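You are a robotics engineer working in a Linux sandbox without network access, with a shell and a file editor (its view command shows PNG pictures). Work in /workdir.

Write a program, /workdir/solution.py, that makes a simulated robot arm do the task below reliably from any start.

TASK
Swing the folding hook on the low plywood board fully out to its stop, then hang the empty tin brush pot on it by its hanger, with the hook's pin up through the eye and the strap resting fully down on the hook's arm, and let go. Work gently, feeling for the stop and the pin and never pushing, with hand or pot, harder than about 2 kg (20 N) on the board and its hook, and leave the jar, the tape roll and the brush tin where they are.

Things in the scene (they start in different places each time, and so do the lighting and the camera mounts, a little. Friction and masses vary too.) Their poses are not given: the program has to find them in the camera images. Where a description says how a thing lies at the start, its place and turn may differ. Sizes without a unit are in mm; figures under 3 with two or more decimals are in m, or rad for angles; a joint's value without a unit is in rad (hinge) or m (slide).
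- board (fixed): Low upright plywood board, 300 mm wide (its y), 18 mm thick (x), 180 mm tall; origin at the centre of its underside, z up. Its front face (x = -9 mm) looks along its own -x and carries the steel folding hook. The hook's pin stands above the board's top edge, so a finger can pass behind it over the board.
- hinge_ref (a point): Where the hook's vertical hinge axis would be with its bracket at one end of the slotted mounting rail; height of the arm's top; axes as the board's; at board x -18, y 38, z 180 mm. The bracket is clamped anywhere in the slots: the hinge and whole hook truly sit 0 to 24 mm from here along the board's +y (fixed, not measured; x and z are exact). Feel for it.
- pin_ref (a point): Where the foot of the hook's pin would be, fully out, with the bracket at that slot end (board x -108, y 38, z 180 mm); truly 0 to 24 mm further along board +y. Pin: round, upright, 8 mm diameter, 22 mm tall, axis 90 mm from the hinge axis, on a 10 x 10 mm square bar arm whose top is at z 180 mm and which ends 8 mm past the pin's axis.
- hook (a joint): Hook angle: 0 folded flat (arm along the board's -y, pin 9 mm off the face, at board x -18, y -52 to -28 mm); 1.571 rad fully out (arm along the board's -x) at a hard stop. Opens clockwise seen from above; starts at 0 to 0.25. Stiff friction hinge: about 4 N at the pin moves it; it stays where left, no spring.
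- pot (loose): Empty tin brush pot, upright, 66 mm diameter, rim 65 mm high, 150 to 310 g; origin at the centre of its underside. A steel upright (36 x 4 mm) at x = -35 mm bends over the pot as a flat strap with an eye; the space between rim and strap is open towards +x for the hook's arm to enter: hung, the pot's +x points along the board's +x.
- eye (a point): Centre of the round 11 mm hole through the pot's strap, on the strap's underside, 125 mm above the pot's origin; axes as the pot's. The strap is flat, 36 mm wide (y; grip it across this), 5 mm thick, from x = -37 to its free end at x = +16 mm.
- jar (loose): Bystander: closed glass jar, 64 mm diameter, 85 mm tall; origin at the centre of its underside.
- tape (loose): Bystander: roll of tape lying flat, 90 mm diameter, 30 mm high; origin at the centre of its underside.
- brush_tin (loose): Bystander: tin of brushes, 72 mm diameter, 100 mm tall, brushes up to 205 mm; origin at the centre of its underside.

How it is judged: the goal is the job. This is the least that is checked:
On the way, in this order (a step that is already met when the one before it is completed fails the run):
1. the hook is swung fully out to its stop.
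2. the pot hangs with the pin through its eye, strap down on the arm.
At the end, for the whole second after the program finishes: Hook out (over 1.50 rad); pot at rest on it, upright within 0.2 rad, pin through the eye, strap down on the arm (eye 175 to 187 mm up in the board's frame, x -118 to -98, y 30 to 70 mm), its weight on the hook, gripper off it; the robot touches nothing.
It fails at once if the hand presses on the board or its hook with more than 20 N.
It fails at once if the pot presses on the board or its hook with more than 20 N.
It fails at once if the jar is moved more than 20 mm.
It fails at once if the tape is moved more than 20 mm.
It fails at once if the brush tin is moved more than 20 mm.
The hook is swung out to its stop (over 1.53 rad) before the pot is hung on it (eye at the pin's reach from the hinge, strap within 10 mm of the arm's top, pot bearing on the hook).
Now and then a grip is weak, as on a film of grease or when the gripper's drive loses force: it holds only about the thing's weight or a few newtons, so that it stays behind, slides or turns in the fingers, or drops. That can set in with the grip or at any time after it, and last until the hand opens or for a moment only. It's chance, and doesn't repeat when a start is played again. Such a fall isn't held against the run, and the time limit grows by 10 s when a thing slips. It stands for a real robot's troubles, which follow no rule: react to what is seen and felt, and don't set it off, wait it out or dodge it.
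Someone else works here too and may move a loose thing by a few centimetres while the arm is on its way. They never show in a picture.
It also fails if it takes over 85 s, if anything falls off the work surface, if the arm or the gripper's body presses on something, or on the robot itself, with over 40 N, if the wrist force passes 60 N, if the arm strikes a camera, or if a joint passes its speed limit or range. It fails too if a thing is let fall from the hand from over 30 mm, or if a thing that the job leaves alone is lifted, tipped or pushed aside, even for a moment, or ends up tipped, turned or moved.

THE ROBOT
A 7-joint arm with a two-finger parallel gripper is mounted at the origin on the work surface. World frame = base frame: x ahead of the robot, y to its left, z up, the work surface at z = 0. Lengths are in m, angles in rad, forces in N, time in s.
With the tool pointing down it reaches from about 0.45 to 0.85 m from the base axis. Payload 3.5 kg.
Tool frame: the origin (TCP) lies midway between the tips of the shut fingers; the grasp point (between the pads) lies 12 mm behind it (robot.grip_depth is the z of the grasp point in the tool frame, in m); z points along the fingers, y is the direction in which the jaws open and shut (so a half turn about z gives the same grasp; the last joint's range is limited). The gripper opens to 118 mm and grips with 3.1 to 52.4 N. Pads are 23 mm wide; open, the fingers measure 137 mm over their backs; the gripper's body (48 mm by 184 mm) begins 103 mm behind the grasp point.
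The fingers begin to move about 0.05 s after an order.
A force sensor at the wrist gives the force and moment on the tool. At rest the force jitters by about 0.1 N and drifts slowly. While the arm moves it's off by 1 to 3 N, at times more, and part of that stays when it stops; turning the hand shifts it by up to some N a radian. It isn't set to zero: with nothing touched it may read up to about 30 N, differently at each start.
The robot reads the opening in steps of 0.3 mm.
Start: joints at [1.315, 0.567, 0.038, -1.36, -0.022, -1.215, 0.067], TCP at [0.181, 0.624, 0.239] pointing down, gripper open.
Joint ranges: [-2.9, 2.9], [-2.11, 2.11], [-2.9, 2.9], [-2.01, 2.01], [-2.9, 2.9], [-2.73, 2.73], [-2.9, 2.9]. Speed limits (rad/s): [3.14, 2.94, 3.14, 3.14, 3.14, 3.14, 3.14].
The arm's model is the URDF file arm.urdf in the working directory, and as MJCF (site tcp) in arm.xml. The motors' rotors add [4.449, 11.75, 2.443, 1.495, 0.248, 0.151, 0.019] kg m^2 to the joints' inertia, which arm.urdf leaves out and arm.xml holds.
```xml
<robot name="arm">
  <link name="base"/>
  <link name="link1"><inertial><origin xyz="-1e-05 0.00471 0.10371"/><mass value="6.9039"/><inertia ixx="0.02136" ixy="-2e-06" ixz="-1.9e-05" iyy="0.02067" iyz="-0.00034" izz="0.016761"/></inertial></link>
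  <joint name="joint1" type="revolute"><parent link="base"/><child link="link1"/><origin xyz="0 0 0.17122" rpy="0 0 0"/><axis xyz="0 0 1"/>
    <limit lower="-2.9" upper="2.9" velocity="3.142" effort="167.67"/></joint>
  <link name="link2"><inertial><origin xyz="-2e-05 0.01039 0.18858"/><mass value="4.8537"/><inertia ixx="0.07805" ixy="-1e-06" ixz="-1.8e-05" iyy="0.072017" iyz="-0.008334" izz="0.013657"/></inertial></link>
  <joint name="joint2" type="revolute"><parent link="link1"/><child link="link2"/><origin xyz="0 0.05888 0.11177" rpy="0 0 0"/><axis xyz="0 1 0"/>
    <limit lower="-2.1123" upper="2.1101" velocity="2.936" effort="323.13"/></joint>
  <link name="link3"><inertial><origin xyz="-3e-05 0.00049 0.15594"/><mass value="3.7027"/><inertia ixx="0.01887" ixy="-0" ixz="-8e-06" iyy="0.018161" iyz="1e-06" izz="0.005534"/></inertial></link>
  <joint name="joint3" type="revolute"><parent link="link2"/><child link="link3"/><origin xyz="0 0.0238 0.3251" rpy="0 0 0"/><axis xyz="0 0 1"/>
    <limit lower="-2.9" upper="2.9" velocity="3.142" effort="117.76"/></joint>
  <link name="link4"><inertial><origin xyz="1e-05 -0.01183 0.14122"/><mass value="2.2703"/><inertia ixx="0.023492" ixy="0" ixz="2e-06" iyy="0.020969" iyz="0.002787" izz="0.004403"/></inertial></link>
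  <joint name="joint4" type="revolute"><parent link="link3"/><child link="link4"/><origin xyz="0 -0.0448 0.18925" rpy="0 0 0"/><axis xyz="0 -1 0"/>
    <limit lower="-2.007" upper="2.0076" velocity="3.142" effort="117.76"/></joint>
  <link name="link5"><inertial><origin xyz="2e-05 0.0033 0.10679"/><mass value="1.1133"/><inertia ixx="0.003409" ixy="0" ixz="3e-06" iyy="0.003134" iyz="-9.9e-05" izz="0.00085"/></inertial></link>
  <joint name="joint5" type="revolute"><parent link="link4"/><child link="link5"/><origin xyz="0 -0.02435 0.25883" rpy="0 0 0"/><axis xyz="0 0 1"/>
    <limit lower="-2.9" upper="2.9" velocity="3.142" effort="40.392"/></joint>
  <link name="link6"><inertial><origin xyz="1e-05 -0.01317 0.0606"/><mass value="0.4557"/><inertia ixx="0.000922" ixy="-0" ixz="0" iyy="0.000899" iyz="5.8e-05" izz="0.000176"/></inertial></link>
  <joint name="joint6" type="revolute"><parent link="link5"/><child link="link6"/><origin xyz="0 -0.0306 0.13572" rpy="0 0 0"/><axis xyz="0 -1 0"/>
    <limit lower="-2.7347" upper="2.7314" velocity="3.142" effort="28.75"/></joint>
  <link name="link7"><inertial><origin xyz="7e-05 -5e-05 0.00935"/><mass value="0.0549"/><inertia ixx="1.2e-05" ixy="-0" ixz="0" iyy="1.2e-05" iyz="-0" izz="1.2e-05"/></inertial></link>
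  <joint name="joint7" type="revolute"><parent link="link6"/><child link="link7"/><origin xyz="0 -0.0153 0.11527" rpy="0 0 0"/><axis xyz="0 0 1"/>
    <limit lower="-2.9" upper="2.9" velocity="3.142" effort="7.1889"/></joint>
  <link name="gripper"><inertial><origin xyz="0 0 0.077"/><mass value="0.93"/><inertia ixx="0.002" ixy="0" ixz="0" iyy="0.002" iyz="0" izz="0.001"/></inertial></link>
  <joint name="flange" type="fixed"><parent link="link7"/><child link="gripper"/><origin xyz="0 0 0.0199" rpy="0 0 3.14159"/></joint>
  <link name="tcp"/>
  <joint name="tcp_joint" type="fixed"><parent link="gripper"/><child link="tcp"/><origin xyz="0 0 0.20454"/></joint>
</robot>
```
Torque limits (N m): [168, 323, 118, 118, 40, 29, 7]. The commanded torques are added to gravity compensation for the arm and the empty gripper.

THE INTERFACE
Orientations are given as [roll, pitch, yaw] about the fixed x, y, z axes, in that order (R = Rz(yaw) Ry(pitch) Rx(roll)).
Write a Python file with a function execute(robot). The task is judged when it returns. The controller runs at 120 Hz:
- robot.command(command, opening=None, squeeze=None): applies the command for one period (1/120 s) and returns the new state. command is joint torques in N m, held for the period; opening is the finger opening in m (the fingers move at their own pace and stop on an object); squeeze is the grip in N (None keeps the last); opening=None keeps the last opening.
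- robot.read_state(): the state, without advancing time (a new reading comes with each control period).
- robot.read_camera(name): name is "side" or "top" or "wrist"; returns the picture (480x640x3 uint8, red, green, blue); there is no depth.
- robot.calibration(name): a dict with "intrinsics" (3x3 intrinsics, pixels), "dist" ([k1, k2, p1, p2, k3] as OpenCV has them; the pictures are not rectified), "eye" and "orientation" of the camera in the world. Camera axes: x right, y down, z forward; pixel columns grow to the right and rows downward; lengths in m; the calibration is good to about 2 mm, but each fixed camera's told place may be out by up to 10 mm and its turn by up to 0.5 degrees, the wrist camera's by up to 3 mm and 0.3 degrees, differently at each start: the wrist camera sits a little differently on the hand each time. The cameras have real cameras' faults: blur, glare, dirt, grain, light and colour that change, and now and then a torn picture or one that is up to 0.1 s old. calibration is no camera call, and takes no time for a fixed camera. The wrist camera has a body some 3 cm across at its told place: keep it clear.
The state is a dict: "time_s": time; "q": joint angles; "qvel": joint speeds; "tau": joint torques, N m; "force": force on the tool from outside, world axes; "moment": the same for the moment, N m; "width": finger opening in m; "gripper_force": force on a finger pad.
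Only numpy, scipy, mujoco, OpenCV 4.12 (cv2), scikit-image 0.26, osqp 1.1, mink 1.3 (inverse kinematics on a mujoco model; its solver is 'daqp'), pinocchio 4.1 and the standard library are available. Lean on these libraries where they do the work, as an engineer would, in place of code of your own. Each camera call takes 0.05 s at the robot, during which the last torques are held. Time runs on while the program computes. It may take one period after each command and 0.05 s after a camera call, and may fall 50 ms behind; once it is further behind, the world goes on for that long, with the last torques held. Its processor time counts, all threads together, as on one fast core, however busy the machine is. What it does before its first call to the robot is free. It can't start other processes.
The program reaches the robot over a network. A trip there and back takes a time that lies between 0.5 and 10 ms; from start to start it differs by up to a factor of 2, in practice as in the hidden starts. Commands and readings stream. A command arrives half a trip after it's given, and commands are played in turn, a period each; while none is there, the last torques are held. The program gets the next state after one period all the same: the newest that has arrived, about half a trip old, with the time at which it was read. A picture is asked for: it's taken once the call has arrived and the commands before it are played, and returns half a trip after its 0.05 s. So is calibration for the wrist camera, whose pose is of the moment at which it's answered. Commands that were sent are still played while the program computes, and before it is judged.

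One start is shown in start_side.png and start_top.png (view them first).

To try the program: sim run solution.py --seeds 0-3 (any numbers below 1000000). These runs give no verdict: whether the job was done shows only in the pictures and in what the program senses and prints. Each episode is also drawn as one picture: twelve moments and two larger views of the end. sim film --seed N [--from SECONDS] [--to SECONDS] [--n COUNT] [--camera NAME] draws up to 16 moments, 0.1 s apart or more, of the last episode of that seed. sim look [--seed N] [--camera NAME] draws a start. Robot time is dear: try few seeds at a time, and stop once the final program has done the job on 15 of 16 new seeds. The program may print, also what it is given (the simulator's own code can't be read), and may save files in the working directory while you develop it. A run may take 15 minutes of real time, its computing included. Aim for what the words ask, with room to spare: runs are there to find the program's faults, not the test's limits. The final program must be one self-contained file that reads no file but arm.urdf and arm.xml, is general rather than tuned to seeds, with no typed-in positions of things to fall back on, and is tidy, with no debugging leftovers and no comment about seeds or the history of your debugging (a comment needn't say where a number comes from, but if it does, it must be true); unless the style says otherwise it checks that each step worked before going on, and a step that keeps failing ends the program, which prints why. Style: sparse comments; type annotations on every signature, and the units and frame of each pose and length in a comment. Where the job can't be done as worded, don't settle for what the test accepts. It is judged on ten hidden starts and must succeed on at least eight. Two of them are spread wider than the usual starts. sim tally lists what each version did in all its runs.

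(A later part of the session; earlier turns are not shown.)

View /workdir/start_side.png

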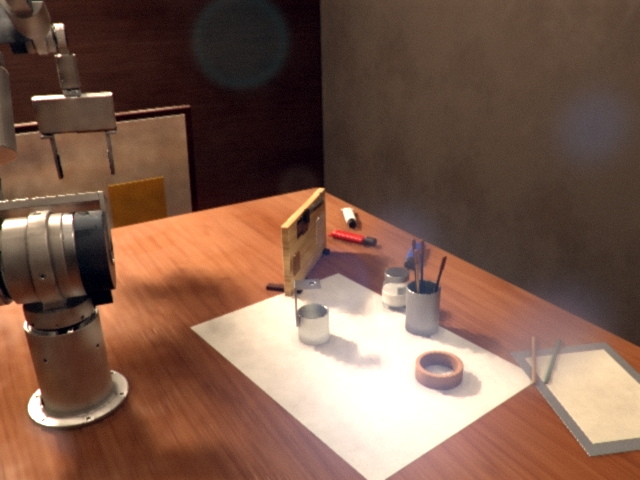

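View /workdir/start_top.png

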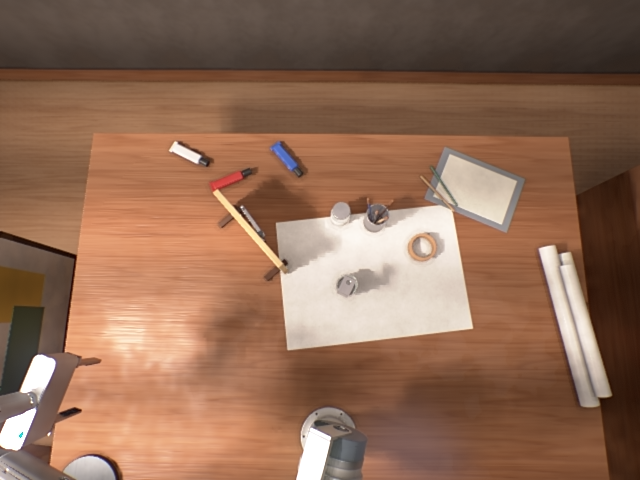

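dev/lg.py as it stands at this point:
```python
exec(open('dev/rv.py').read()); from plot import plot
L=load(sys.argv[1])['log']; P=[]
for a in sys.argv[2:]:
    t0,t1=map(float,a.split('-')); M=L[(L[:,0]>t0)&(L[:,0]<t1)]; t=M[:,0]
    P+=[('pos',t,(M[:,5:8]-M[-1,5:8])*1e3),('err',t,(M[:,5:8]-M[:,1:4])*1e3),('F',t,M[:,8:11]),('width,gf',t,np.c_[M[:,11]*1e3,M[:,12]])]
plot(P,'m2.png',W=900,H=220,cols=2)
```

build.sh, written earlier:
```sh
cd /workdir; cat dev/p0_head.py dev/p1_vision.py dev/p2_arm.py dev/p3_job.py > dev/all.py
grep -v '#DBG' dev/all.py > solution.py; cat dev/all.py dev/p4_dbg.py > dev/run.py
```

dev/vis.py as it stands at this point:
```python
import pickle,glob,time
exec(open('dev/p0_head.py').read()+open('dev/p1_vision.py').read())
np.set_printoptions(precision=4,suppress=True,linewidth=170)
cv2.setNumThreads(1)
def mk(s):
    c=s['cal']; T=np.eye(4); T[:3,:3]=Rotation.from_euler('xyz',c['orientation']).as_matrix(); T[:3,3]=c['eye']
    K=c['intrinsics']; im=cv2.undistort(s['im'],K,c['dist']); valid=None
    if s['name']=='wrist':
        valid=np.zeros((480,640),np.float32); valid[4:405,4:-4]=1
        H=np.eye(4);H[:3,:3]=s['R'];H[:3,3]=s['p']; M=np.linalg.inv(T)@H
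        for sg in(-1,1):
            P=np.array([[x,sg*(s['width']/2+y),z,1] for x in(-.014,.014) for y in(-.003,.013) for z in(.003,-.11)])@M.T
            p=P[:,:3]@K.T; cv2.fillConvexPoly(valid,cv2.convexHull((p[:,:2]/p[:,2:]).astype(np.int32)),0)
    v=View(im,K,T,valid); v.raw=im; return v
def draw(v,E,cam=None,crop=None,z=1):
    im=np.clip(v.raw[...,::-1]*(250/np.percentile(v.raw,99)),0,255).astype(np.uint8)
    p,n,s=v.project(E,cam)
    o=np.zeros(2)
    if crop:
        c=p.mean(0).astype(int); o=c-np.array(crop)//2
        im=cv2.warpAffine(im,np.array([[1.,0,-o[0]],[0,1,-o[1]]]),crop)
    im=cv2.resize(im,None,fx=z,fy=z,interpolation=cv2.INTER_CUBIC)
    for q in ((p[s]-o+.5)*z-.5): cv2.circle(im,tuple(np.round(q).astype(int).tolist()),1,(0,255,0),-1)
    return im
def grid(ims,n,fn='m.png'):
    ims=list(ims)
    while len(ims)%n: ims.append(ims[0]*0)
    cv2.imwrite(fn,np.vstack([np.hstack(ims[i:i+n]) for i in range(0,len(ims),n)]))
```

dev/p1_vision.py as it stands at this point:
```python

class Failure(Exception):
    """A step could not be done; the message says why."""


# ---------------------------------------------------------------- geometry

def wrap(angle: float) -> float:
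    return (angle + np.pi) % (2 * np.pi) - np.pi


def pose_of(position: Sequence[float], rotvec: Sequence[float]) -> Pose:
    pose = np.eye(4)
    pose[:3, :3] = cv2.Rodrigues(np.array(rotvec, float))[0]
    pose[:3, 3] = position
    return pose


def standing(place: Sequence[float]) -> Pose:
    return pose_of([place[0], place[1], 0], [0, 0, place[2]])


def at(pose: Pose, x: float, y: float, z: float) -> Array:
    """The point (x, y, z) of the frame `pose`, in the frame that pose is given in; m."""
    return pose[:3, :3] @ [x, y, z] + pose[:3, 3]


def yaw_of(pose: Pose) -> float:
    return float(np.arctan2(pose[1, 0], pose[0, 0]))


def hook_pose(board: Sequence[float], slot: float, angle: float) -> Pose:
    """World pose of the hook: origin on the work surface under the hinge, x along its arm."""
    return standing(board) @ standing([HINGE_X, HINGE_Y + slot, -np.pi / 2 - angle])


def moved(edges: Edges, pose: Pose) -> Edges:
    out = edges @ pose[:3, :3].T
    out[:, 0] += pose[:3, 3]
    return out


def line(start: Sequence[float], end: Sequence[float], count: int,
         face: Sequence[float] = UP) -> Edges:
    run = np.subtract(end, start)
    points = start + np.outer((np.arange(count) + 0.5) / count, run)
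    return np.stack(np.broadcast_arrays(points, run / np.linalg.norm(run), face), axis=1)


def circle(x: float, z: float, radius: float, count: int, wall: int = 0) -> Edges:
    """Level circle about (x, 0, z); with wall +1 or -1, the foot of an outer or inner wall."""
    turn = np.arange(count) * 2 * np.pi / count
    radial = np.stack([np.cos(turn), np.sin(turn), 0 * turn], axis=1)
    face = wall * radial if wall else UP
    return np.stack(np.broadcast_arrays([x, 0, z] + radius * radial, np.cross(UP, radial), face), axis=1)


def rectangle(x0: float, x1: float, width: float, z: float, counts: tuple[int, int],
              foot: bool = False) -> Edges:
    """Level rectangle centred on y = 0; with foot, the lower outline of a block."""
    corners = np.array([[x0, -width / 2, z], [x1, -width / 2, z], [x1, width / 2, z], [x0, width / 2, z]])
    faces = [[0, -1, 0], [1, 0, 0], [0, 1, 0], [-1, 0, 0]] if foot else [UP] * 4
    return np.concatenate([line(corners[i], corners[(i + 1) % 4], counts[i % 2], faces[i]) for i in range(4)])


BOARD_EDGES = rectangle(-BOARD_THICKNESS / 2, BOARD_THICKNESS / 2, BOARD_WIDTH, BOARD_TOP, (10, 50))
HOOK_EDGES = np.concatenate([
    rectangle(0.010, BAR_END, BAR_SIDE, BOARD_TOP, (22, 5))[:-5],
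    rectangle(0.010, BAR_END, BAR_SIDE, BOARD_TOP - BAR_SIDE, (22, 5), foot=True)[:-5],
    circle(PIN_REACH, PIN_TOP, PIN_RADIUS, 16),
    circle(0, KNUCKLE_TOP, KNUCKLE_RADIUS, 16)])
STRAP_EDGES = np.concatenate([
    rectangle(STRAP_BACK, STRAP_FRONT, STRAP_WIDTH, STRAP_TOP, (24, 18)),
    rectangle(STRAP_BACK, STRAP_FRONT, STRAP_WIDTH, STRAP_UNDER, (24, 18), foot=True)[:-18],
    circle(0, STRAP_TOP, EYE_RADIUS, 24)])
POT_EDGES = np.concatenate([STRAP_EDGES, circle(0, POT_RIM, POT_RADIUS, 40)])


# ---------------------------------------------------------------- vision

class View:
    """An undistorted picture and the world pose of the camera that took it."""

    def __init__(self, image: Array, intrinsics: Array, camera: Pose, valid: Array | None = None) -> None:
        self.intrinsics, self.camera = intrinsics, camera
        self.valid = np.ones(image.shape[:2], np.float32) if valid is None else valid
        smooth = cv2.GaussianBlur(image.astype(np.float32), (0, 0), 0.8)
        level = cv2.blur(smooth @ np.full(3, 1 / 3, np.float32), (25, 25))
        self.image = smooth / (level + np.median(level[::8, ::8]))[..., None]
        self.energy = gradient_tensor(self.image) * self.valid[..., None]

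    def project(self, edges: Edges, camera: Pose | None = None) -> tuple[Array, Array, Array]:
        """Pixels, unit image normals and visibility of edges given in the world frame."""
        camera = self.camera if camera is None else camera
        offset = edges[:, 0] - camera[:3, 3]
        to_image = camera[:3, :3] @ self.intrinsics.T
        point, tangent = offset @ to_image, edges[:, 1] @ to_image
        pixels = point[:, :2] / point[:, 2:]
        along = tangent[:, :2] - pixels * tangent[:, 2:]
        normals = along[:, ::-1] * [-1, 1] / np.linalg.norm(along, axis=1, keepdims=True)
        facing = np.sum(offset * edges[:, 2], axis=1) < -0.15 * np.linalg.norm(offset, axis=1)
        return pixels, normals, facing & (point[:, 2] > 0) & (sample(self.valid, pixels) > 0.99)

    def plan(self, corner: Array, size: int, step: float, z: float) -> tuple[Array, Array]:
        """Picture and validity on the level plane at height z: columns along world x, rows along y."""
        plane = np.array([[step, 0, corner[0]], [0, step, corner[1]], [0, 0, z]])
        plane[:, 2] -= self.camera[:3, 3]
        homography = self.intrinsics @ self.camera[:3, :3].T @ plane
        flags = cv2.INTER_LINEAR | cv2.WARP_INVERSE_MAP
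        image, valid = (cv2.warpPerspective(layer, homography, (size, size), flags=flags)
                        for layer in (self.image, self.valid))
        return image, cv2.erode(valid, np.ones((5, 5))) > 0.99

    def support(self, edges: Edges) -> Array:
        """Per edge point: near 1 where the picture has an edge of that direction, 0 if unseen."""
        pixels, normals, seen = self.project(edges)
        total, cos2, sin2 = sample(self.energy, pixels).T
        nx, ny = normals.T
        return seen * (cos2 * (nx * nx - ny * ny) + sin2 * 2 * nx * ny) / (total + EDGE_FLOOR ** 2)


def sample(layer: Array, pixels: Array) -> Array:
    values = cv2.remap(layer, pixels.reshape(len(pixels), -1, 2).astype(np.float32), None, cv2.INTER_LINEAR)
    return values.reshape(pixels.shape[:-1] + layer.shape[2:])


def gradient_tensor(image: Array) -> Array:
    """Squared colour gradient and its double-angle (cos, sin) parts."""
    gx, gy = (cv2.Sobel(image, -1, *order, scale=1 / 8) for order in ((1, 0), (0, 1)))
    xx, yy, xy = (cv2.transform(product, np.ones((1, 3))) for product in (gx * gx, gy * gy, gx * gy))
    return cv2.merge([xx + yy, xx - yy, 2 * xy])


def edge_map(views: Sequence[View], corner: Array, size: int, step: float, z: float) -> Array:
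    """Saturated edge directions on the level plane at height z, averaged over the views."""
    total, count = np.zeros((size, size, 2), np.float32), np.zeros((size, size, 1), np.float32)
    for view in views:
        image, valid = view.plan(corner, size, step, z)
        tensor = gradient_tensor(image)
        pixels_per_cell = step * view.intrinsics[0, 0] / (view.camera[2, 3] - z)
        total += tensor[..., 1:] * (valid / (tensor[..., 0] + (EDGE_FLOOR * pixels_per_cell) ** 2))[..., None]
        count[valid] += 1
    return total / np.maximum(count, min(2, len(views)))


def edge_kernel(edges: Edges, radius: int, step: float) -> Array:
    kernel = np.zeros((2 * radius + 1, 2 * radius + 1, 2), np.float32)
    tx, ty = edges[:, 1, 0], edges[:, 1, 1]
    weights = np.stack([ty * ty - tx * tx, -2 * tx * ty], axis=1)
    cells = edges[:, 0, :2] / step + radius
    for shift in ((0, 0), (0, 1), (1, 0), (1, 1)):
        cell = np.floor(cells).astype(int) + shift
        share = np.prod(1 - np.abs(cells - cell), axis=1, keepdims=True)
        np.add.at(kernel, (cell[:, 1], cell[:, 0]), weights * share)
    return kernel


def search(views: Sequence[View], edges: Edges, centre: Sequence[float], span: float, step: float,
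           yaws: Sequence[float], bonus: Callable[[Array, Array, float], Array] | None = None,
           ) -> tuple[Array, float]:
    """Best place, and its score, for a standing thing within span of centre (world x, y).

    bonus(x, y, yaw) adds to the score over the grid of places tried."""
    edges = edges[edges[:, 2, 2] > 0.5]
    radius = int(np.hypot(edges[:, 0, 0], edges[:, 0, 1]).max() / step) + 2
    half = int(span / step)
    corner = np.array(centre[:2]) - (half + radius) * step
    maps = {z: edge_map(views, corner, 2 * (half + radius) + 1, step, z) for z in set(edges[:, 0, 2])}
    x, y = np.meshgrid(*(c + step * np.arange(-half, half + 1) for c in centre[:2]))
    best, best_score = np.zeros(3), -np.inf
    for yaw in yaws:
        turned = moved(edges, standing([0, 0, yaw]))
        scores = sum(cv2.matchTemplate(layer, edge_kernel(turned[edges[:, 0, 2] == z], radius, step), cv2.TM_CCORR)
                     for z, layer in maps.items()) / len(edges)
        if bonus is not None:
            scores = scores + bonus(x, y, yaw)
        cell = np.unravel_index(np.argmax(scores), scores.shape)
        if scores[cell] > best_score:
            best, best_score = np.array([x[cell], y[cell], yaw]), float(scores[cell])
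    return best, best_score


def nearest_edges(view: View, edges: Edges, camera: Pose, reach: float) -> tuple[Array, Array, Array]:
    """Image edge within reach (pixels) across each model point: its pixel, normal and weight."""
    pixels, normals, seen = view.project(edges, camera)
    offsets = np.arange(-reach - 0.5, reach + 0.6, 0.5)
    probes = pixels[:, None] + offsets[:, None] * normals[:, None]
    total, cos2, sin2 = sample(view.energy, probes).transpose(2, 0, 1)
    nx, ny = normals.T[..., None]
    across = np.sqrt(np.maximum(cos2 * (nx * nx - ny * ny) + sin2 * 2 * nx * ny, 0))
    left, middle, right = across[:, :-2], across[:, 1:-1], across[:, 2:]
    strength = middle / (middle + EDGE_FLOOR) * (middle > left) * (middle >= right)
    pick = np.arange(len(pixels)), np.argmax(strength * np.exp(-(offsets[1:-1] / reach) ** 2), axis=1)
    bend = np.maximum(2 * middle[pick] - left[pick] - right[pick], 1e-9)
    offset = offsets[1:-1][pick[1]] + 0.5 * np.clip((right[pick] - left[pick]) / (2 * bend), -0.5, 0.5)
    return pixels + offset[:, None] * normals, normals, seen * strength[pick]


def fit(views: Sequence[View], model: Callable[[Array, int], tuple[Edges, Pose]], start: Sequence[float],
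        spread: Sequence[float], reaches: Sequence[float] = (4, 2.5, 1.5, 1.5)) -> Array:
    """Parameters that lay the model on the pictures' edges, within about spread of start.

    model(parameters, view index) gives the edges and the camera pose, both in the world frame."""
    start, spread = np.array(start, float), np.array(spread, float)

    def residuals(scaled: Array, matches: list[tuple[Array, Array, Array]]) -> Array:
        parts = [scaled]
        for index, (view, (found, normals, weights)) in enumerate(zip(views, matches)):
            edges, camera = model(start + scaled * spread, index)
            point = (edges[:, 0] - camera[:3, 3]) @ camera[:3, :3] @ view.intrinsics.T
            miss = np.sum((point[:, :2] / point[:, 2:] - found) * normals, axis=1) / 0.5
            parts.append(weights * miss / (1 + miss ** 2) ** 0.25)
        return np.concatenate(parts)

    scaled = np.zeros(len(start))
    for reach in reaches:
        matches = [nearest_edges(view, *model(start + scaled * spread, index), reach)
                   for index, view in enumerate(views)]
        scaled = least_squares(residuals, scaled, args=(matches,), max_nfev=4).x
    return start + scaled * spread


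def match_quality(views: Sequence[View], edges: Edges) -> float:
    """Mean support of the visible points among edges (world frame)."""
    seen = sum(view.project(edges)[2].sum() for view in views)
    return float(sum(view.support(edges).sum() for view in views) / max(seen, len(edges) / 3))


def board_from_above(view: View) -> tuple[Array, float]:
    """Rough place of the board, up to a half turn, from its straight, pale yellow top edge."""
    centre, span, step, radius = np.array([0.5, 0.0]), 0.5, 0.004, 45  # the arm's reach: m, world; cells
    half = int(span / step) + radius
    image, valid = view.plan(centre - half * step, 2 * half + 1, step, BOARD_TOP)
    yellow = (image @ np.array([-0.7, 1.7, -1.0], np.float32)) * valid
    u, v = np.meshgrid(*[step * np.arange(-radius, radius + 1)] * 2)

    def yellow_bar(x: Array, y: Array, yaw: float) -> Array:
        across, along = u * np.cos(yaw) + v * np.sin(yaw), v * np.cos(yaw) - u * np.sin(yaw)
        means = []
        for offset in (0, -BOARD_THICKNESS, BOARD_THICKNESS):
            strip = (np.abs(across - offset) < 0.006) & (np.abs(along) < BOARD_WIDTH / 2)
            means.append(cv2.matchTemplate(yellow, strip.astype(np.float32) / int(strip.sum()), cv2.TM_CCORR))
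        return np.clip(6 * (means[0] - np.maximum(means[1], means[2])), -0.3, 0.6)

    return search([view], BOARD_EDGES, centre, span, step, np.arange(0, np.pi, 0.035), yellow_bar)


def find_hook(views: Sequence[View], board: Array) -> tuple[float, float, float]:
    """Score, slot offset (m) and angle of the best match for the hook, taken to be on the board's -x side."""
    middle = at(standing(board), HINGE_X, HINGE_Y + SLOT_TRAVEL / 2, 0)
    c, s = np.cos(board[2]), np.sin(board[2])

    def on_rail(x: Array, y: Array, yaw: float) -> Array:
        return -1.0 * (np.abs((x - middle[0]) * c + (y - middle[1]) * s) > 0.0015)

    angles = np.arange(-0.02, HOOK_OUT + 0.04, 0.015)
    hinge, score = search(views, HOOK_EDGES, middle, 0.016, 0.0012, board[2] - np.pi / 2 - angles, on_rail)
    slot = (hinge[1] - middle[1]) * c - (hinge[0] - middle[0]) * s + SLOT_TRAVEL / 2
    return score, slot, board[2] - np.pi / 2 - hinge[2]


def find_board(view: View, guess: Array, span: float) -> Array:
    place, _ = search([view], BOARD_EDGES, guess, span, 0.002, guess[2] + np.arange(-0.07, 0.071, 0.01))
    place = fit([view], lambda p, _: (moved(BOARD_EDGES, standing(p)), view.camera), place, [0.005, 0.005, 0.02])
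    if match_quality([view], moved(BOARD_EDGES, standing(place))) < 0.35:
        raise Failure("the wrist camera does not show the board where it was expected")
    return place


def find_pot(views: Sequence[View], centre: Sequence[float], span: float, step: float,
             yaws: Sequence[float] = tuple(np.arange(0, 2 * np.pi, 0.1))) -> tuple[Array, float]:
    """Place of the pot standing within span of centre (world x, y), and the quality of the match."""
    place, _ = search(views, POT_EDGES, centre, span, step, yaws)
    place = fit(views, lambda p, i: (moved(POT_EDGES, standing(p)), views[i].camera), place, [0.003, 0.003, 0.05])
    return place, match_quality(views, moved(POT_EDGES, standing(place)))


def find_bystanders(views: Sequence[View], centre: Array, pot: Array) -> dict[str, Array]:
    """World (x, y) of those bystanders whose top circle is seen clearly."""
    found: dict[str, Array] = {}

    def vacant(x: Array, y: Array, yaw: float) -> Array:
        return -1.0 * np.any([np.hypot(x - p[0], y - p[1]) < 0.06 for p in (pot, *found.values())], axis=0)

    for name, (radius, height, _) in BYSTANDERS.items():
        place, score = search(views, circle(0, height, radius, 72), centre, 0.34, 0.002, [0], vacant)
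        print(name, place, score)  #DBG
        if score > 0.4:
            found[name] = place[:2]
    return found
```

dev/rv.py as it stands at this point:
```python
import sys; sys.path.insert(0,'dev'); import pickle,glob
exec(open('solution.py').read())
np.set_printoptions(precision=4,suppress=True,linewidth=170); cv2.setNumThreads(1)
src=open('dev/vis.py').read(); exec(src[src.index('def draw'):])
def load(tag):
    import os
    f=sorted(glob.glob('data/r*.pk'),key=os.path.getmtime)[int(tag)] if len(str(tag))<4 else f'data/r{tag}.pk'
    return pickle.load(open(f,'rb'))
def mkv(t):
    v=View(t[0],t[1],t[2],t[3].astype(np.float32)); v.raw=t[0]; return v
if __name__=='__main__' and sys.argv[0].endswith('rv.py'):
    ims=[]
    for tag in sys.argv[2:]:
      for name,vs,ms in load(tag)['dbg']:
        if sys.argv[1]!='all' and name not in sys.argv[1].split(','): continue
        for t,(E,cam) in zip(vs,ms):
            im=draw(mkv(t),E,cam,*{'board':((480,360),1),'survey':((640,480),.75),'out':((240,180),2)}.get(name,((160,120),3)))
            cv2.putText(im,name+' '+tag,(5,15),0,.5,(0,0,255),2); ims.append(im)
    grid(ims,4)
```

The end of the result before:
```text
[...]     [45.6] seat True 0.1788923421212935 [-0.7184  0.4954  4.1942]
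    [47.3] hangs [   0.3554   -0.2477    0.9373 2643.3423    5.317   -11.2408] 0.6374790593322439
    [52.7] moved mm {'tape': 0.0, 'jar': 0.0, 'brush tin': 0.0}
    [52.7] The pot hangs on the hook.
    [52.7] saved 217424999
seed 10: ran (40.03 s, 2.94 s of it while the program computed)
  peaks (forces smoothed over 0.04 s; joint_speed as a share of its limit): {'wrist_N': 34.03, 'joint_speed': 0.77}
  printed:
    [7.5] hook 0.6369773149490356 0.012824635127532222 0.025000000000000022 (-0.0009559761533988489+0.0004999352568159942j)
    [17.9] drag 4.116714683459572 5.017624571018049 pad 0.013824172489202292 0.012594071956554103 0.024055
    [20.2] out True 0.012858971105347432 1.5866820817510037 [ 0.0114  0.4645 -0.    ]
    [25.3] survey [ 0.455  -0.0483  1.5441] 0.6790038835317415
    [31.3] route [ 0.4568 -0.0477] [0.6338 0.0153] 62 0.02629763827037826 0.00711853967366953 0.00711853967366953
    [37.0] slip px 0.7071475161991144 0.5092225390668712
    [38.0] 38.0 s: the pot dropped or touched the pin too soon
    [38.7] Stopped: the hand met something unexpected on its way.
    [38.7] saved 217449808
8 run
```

```bash
cd /workdir; awk '/^seed (4|10|7|3): /{p=1} /^seed (5|6|8|9): /{p=0} p' out2.txt | grep -E "^seed|\] (top|fit|near|tape|jar|brush|inhand|sight) "; python dev/rv.py board,out,inhand,survey,sight 217273715 217449808; python dev/lg.py 217449808 31-39 36.8-38.8
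```

View /workdir/m.png

View /workdir/m2.png

```text
seed 3: ran (49.6 s, 4.17 s of it while the program computed)
    [1.1] top [0.604 0.292 2.555] 1.327549695968628
    [8.1] fit [ 0.6038  0.2928  2.5449  0.0023  0.1144 -0.0005  0.0002 -0.001  -0.0001  0.0011  0.0004]
    [26.0] tape [ 0.6576 -0.3532  0.    ] 0.8306604027748108
    [26.1] jar [ 0.7116 -0.0112  0.    ] 0.7582412362098694
    [26.1] brush tin [ 0.7076 -0.1872  0.    ] 0.6164102554321289
    [27.9] sight [ 0.4069 -0.1249  0.2806] 0.790849773992494
    [28.9] sight [ 0.4067 -0.1251  0.2838] 0.7831398639305868
    [30.8] near [ 0.0002 -0.0003 -0.0002] 0.7592971033053864
    [32.4] near [ 0.0002 -0.0019  0.0148] 0.6013339041944797
    [32.5] inhand [-0.6565 -0.0036  0.2168 36.3611] 0.6392723850464359 0.035375 39.99953967428439
    [37.9] inhand [ 0.0389  0.1291  0.9213 32.5804] 0.7840798347081028 0.035375 39.99956732240754
seed 4: ran (46.36 s, 3.83 s of it while the program computed)
    [1.0] top [0.532 0.264 2.275] 1.4553701877593994
    [7.8] fit [ 0.5421  0.2689  2.2947  0.0211  0.0943 -0.0004  0.0013 -0.0046  0.0002 -0.001  -0.0002]
    [25.6] tape [ 0.6336 -0.2712  0.    ] 0.8186667561531067
    [25.6] jar [ 0.7176 -0.0032  0.    ] 0.8347089290618896
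    [25.6] brush tin [ 0.6936 -0.1692  0.    ] 0.5570251941680908
    [27.6] sight [ 0.5175 -0.0621  1.3058] 0.6741908778788375
    [29.6] near [-0.0001 -0.0009  0.0136] 0.7366560057744544
    [31.2] near [-0.0033 -0.0017 -0.0003] 0.8093526232421343
    [31.3] inhand [-1.0464  1.5856  0.8187 51.3259] 0.7434835779436721 0.035375 40.01404618495144
    [34.8] inhand [-0.4583  1.7334  2.5115 15.8897] 0.7684968629548365 0.035375 40.03852797788568
seed 7: ran (54.57 s, 4.12 s of it while the program computed)
    [1.0] top [0.584 0.292 2.38 ] 1.4808306694030762
    [8.1] fit [ 0.5874  0.2914  2.3651  0.0073  0.2163 -0.0008  0.0007 -0.0019  0.0009 -0.0007 -0.0001]
    [31.0] tape [ 0.6571 -0.0506  0.    ] 0.43842247128486633
    [31.0] jar [ 0.4811 -0.0246  0.    ] 0.3055911660194397
    [31.1] brush tin [0.6511 0.0114 0.    ] 0.2742294669151306
    [34.1] sight [0.4324 0.0232 3.0002] 0.7401962158287088
    [36.1] near [ 0.0006 -0.0001  0.0023] 0.6585325423374336
    [37.7] near [-0.0006  0.0014  0.0349] 0.6891966322862249
    [37.8] inhand [-0.5569  0.2191  0.1664 42.6068] 0.6658159437434221 0.035658 39.40997186175082
    [43.2] inhand [ 0.0903  0.0757  1.8913 -0.7291] 0.6998757477030566 0.035658 39.408893893123604
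seed 10: ran (40.03 s, 2.94 s of it while the program computed)
    [0.9] top [0.648 0.156 2.345] 1.094930648803711
    [7.5] fit [ 0.6498  0.1542  2.329   0.0126  0.0374  0.0009  0.0008 -0.0041 -0.0004  0.0028  0.0008]
    [25.3] tape [ 0.6176 -0.3192  0.    ] 0.8060646653175354
    [25.4] jar [0.7056 0.0088 0.    ] 0.8710592985153198
    [25.4] brush tin [ 0.6796 -0.2152  0.    ] 0.5333243012428284
    [27.6] sight [ 0.4568 -0.0477  1.5388] 0.6881699284658319
    [29.6] near [-0.0001 -0.0015 -0.0014] 0.7504135056118006
    [31.2] near [ 0.0014 -0.0015  0.1254] 0.7228916308020329
    [31.3] inhand [ 0.2582 -0.2685  3.6436 19.2709] 0.7566312106531665 0.035375 39.997965892151626
    [37.0] inhand [ 0.0688 -0.4915  3.7057 11.2331] 0.8230381228296121 0.035375 39.99796371067792
seed 3 drawn, picture: /workdir/pics/film_22_3.png
seed 4 drawn, picture: /workdir/pics/film_22_4.png
seed 5 drawn, picture: /workdir/pics/film_22_5.png
seed 6 drawn, picture: /workdir/pics/film_22_6.png
seed 7 drawn, picture: /workdir/pics/film_22_7.png
seed 8 drawn, picture: /workdir/pics/film_22_8.png
seed 9 drawn, picture: /workdir/pics/film_22_9.png
seed 10 drawn, picture: /workdir/pics/film_22_10.png
```

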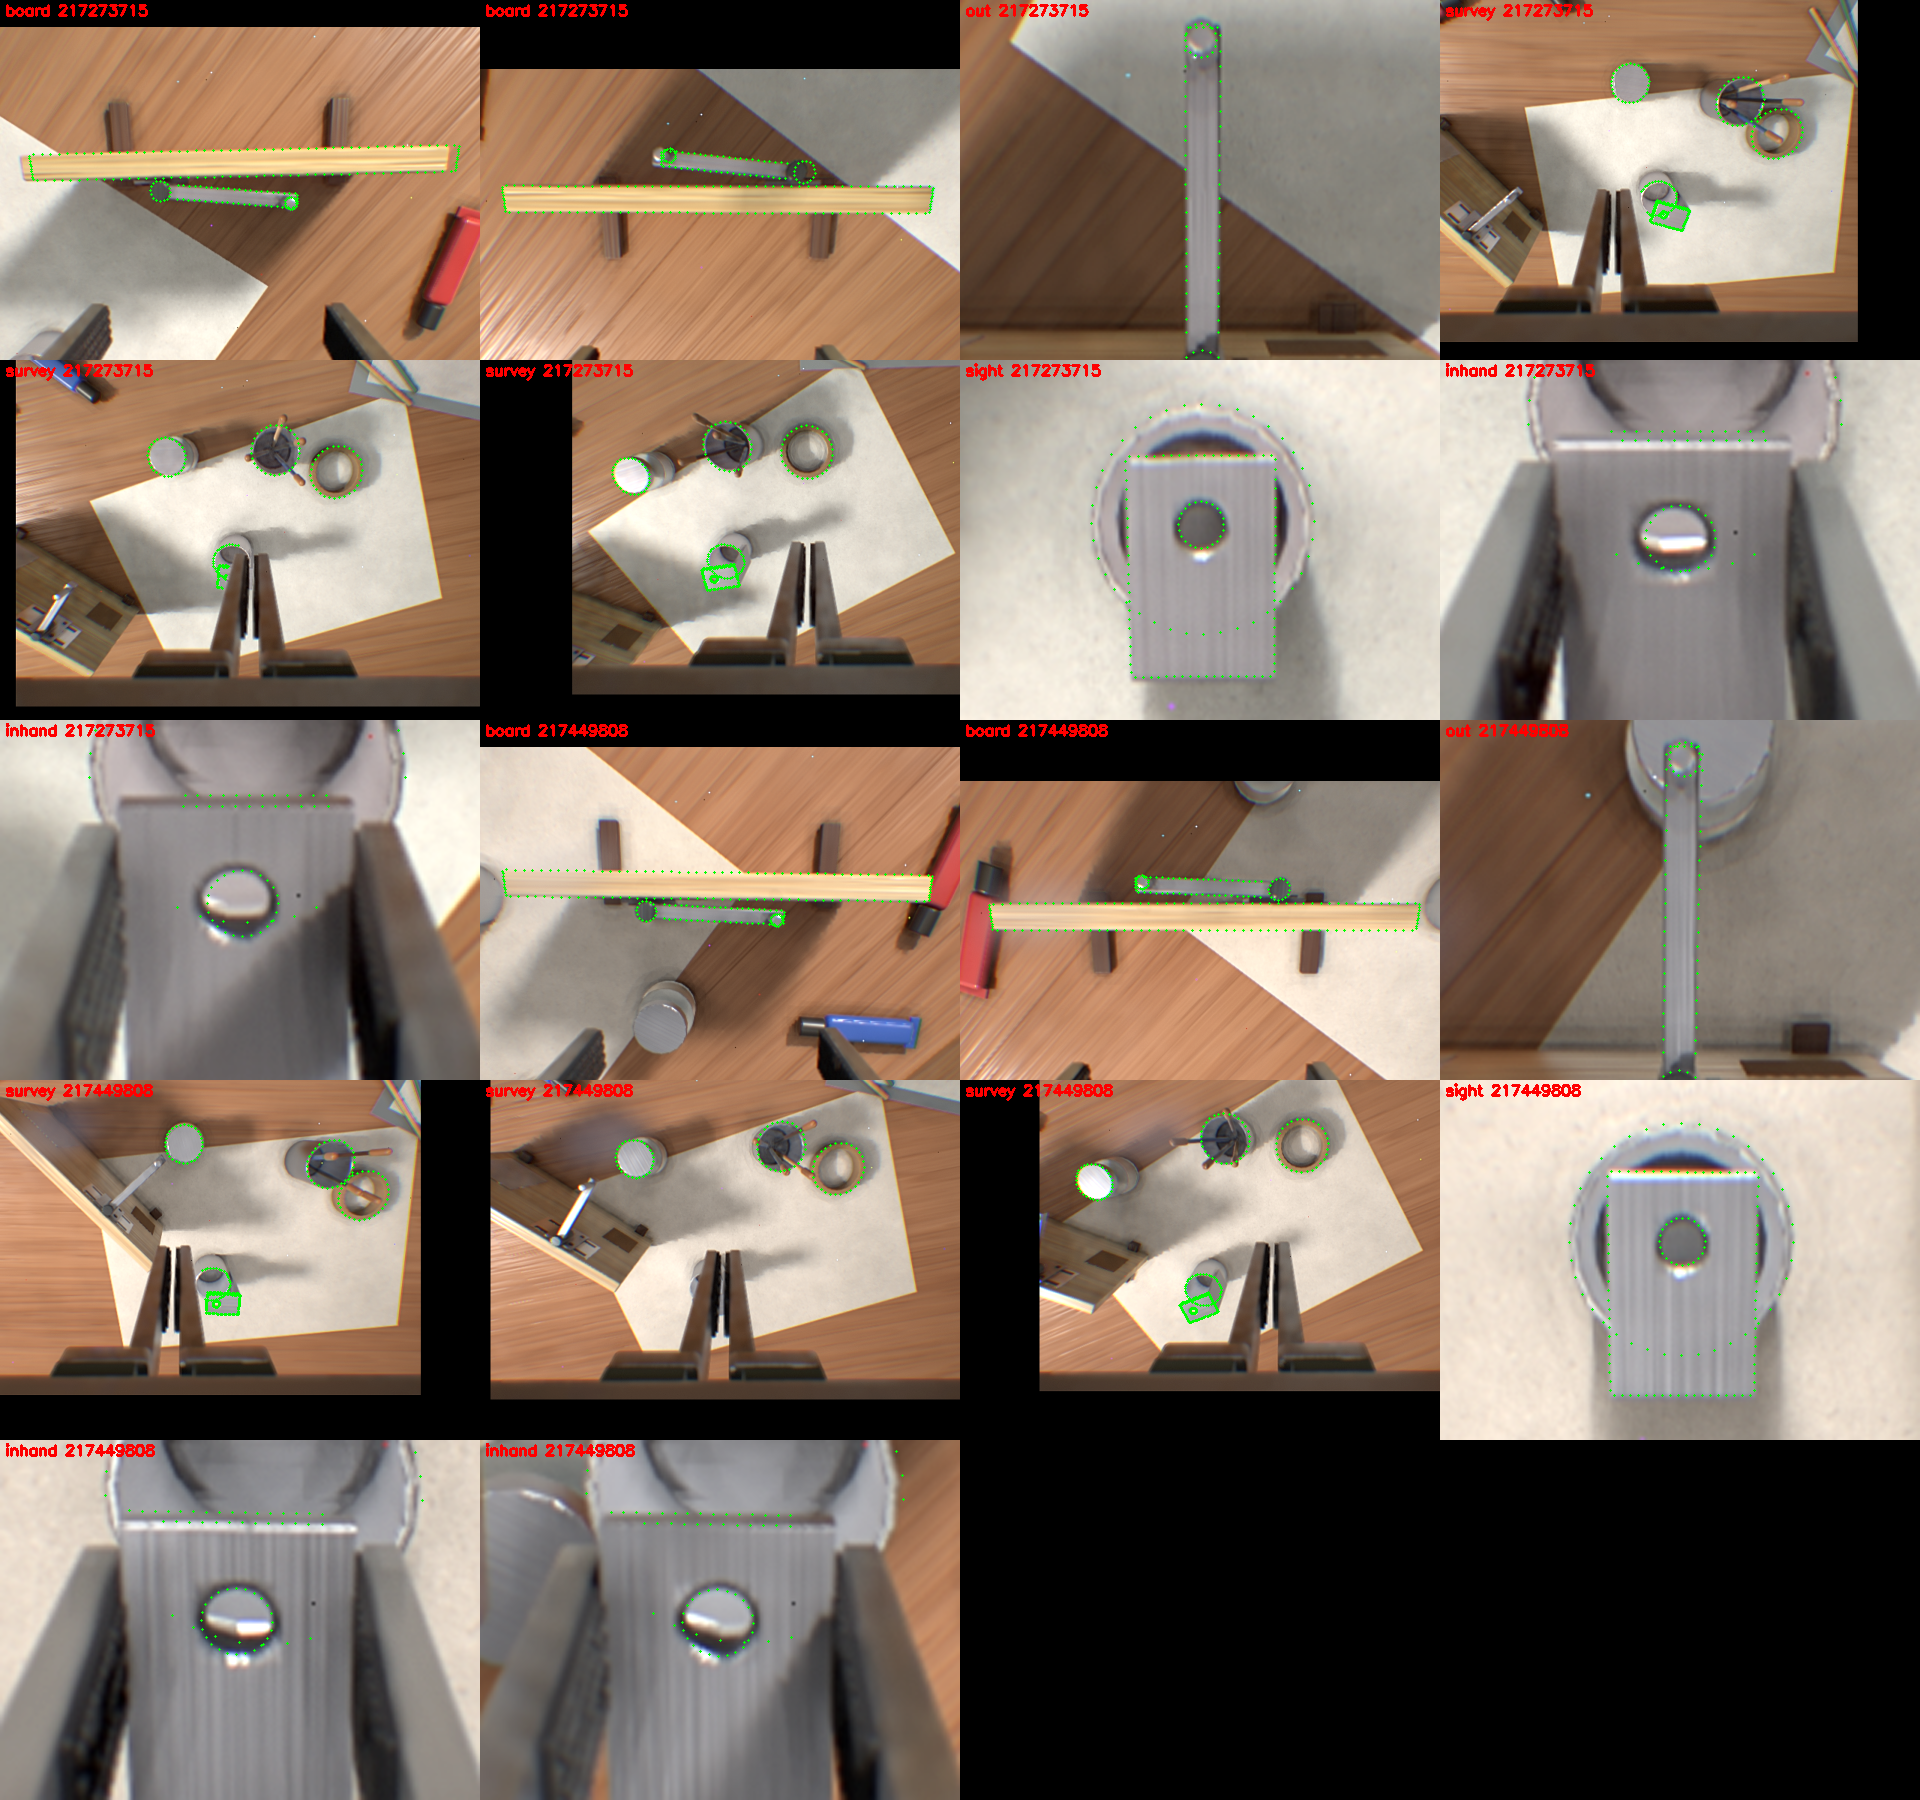

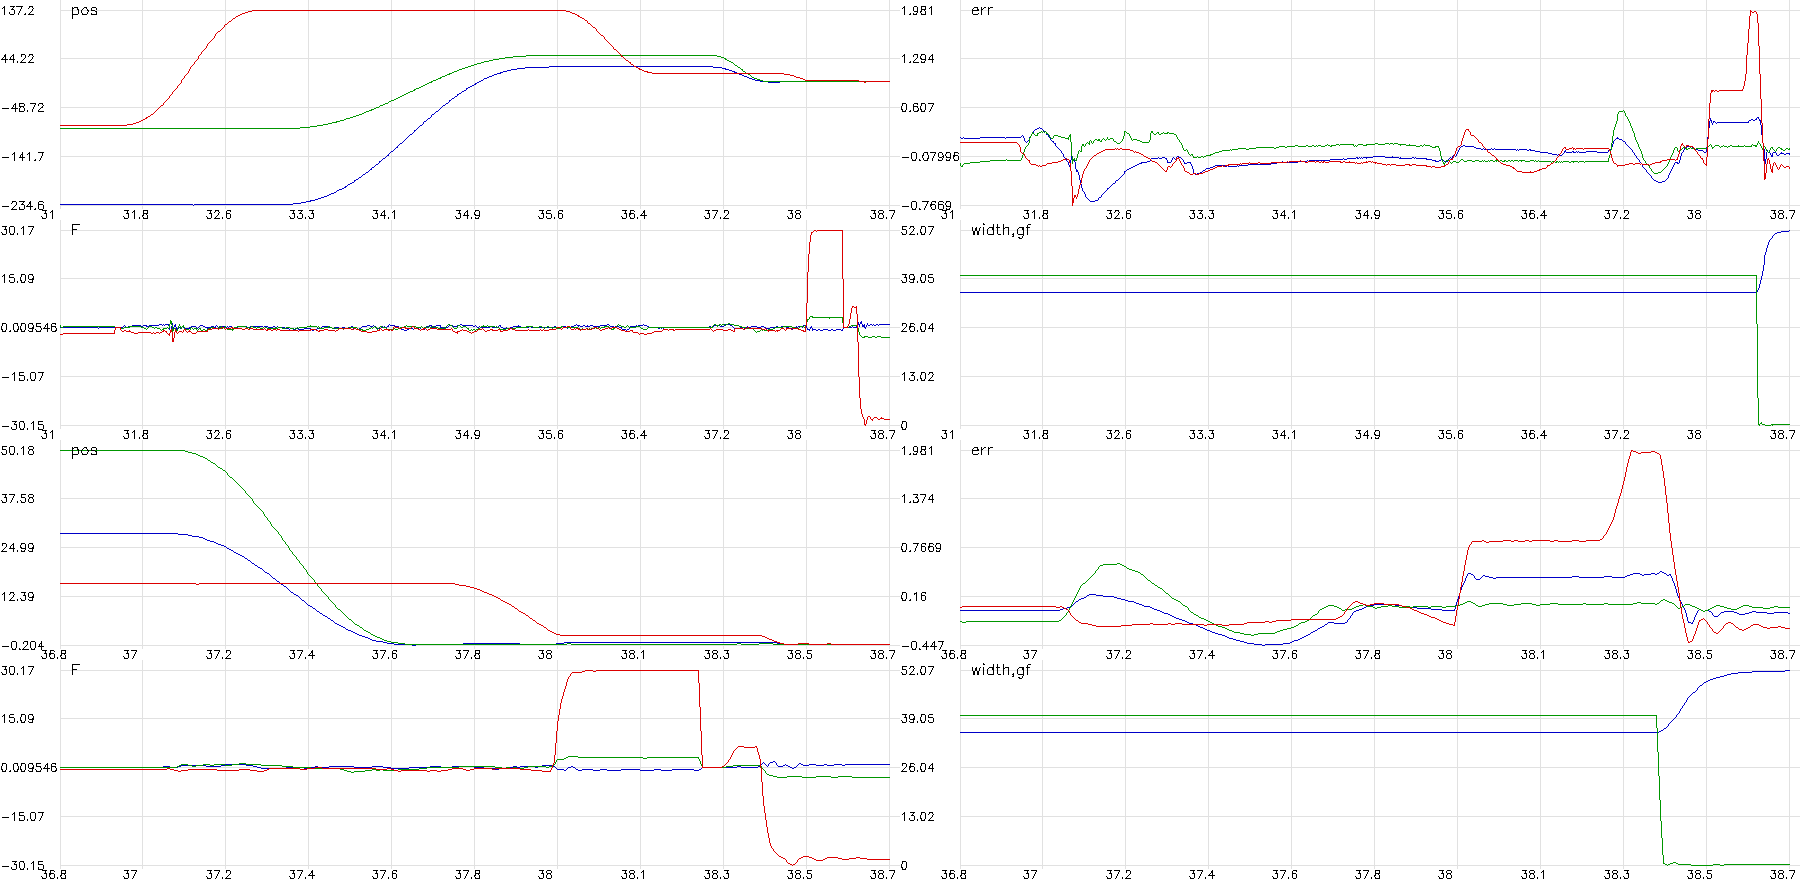

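```bash
cd /workdir; python - <<'E'
exec(open('dev/ed.py').read())
v=open('dev/p1_vision.py').read()
v=between(v,"def find_board(","def find_pot(",'''def find_board(view: View, guess: Array, span: float) -> Array:
    """Place of the board within span (m) of a guess, midway between the two ends that are seen."""
    place, _ = search([view], BOARD_EDGES, guess, span, 0.002, guess[2] + np.arange(-0.07, 0.071, 0.01))
    ends = []
    for side in (-1, 1):
        trials = side * BOARD_WIDTH / 2 + np.arange(-0.015, 0.015, 0.0004)
        edges = moved(np.concatenate([line([-0.007, y, BOARD_TOP], [0.007, y, BOARD_TOP], 12) for y in trials]),
                      standing(place))
        pixels, _, _ = view.project(edges)
        sharpness = view.support(edges) * np.sqrt(sample(view.energy, pixels)[:, 0])
        ends.append(trials[np.argmax(np.median(sharpness.reshape(-1, 12), axis=1))])
    place[:2] = at(standing(place), 0, np.mean(ends), 0)[:2]

    def model(p: Array, _: int = 0) -> tuple[Edges, Pose]:
        return moved(BOARD_EDGES * [[1, p[3], 1], [1, 1, 1], [1, 1, 1]], standing(p)), view.camera

    p = fit([view], model, [*place, np.ptp(ends) / BOARD_WIDTH], [0.005, 0.005, 0.02, 0.01])
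    print('board', p, np.array(ends), match_quality([view], model(p)[0]))  #DBG
    if match_quality([view], model(p)[0]) < 0.35 or abs(p[3] - 1) > 0.04:
        raise Failure("the wrist camera does not show the board where it was expected")
    return p[:3]


''')
open('dev/p1_vision.py','w').write(v)
E
sh dev/build.sh; cat > dev/t3.py <<'E'
exec(open('dev/rv.py').read()); exec(open('dev/all.py').read())
import os
for f in sorted(glob.glob('data/r*.pk'),key=os.path.getmtime):
    name,vs,ms=pickle.load(open(f,'rb'))['dbg'][0]; print(f)
    E=ms[0][0][:120]; c=E[:,0].mean(0); yaw=np.arctan2(E[0,1,1],E[0,1,0])
    for t in vs: find_board(mkv(t),np.array([c[0]+.01,c[1],yaw+.013]),.03)
E
python dev/t3.py; sim film --seed 10 --from 36 --to 40 --n 4 --camera side
```

View /workdir/pics/film_22_10.png

```text
data/r216759762.pk
board [0.4646 0.1739 2.2957 0.9888] [-0.1478  0.1486] 0.8889000972458736
board [0.4624 0.1719 2.2952 0.9905] [-0.1478  0.1494] 0.9205904731637069
data/r217076561.pk
board [0.6281 0.3348 2.3391 0.9978] [-0.1498  0.1498] 0.9407490496443045
board [0.6281 0.3347 2.3388 0.9982] [-0.1498  0.1498] 0.9339826530933384
data/r217076562.pk
board [0.5674 0.1924 2.7188 0.9905] [-0.1482  0.149 ] 0.9110515504378631
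board [0.5664 0.19   2.7174 0.992 ] [-0.1474  0.1498] 0.9008978368318385
data/r217273666.pk
board [0.6463 0.1652 2.391  0.9871] [-0.1466  0.1498] 0.8764114253966123
board [0.6463 0.1653 2.3881 0.9878] [-0.1466  0.1498] 0.9112790959827116
data/r217273715.pk
board [0.5377 0.265  2.2932 0.9824] [-0.147   0.1478] 0.913460040121802
board [0.5416 0.2684 2.2959 0.9832] [-0.1498  0.1454] 0.926390869121961
data/r217273644.pk
board [0.5576 0.3407 2.4363 0.9983] [-0.1498  0.1498] 0.9263477687541929
board [0.5575 0.3407 2.44   0.998 ] [-0.1498  0.1494] 0.928900132502632
data/r217273648.pk
board [0.6038 0.2929 2.547  0.9965] [-0.1494  0.1498] 0.9040329022171618
board [0.6038 0.2928 2.5436 0.9962] [-0.1494  0.1494] 0.9086524858679221
data/r217449808.pk
board [0.6481 0.1529 2.3256 0.9866] [-0.1458  0.1502] 0.8303916287094317
board [0.6511 0.1556 2.3283 0.9848] [-0.1494  0.1458] 0.8833012611750121
data/r217422127.pk
board [0.5883 0.2331 2.6468 0.9939] [-0.1494  0.149 ] 0.8905098458600202
board [0.5882 0.2328 2.6453 0.9944] [-0.149   0.1494] 0.9040541094694701
data/r217424999.pk
board [0.5029 0.212  2.6411 0.9954] [-0.1494  0.1494] 0.9059734888587596
board [0.5026 0.2121 2.6356 0.9952] [-0.1494  0.1494] 0.9103000145175412
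data/r217418252.pk
board [0.5882 0.2921 2.3656 0.9926] [-0.1498  0.1478] 0.9116123491076004
board [0.5866 0.2905 2.3644 0.9923] [-0.1478  0.1502] 0.9168340029735108
picture: /workdir/pics/part_0_10.png
```

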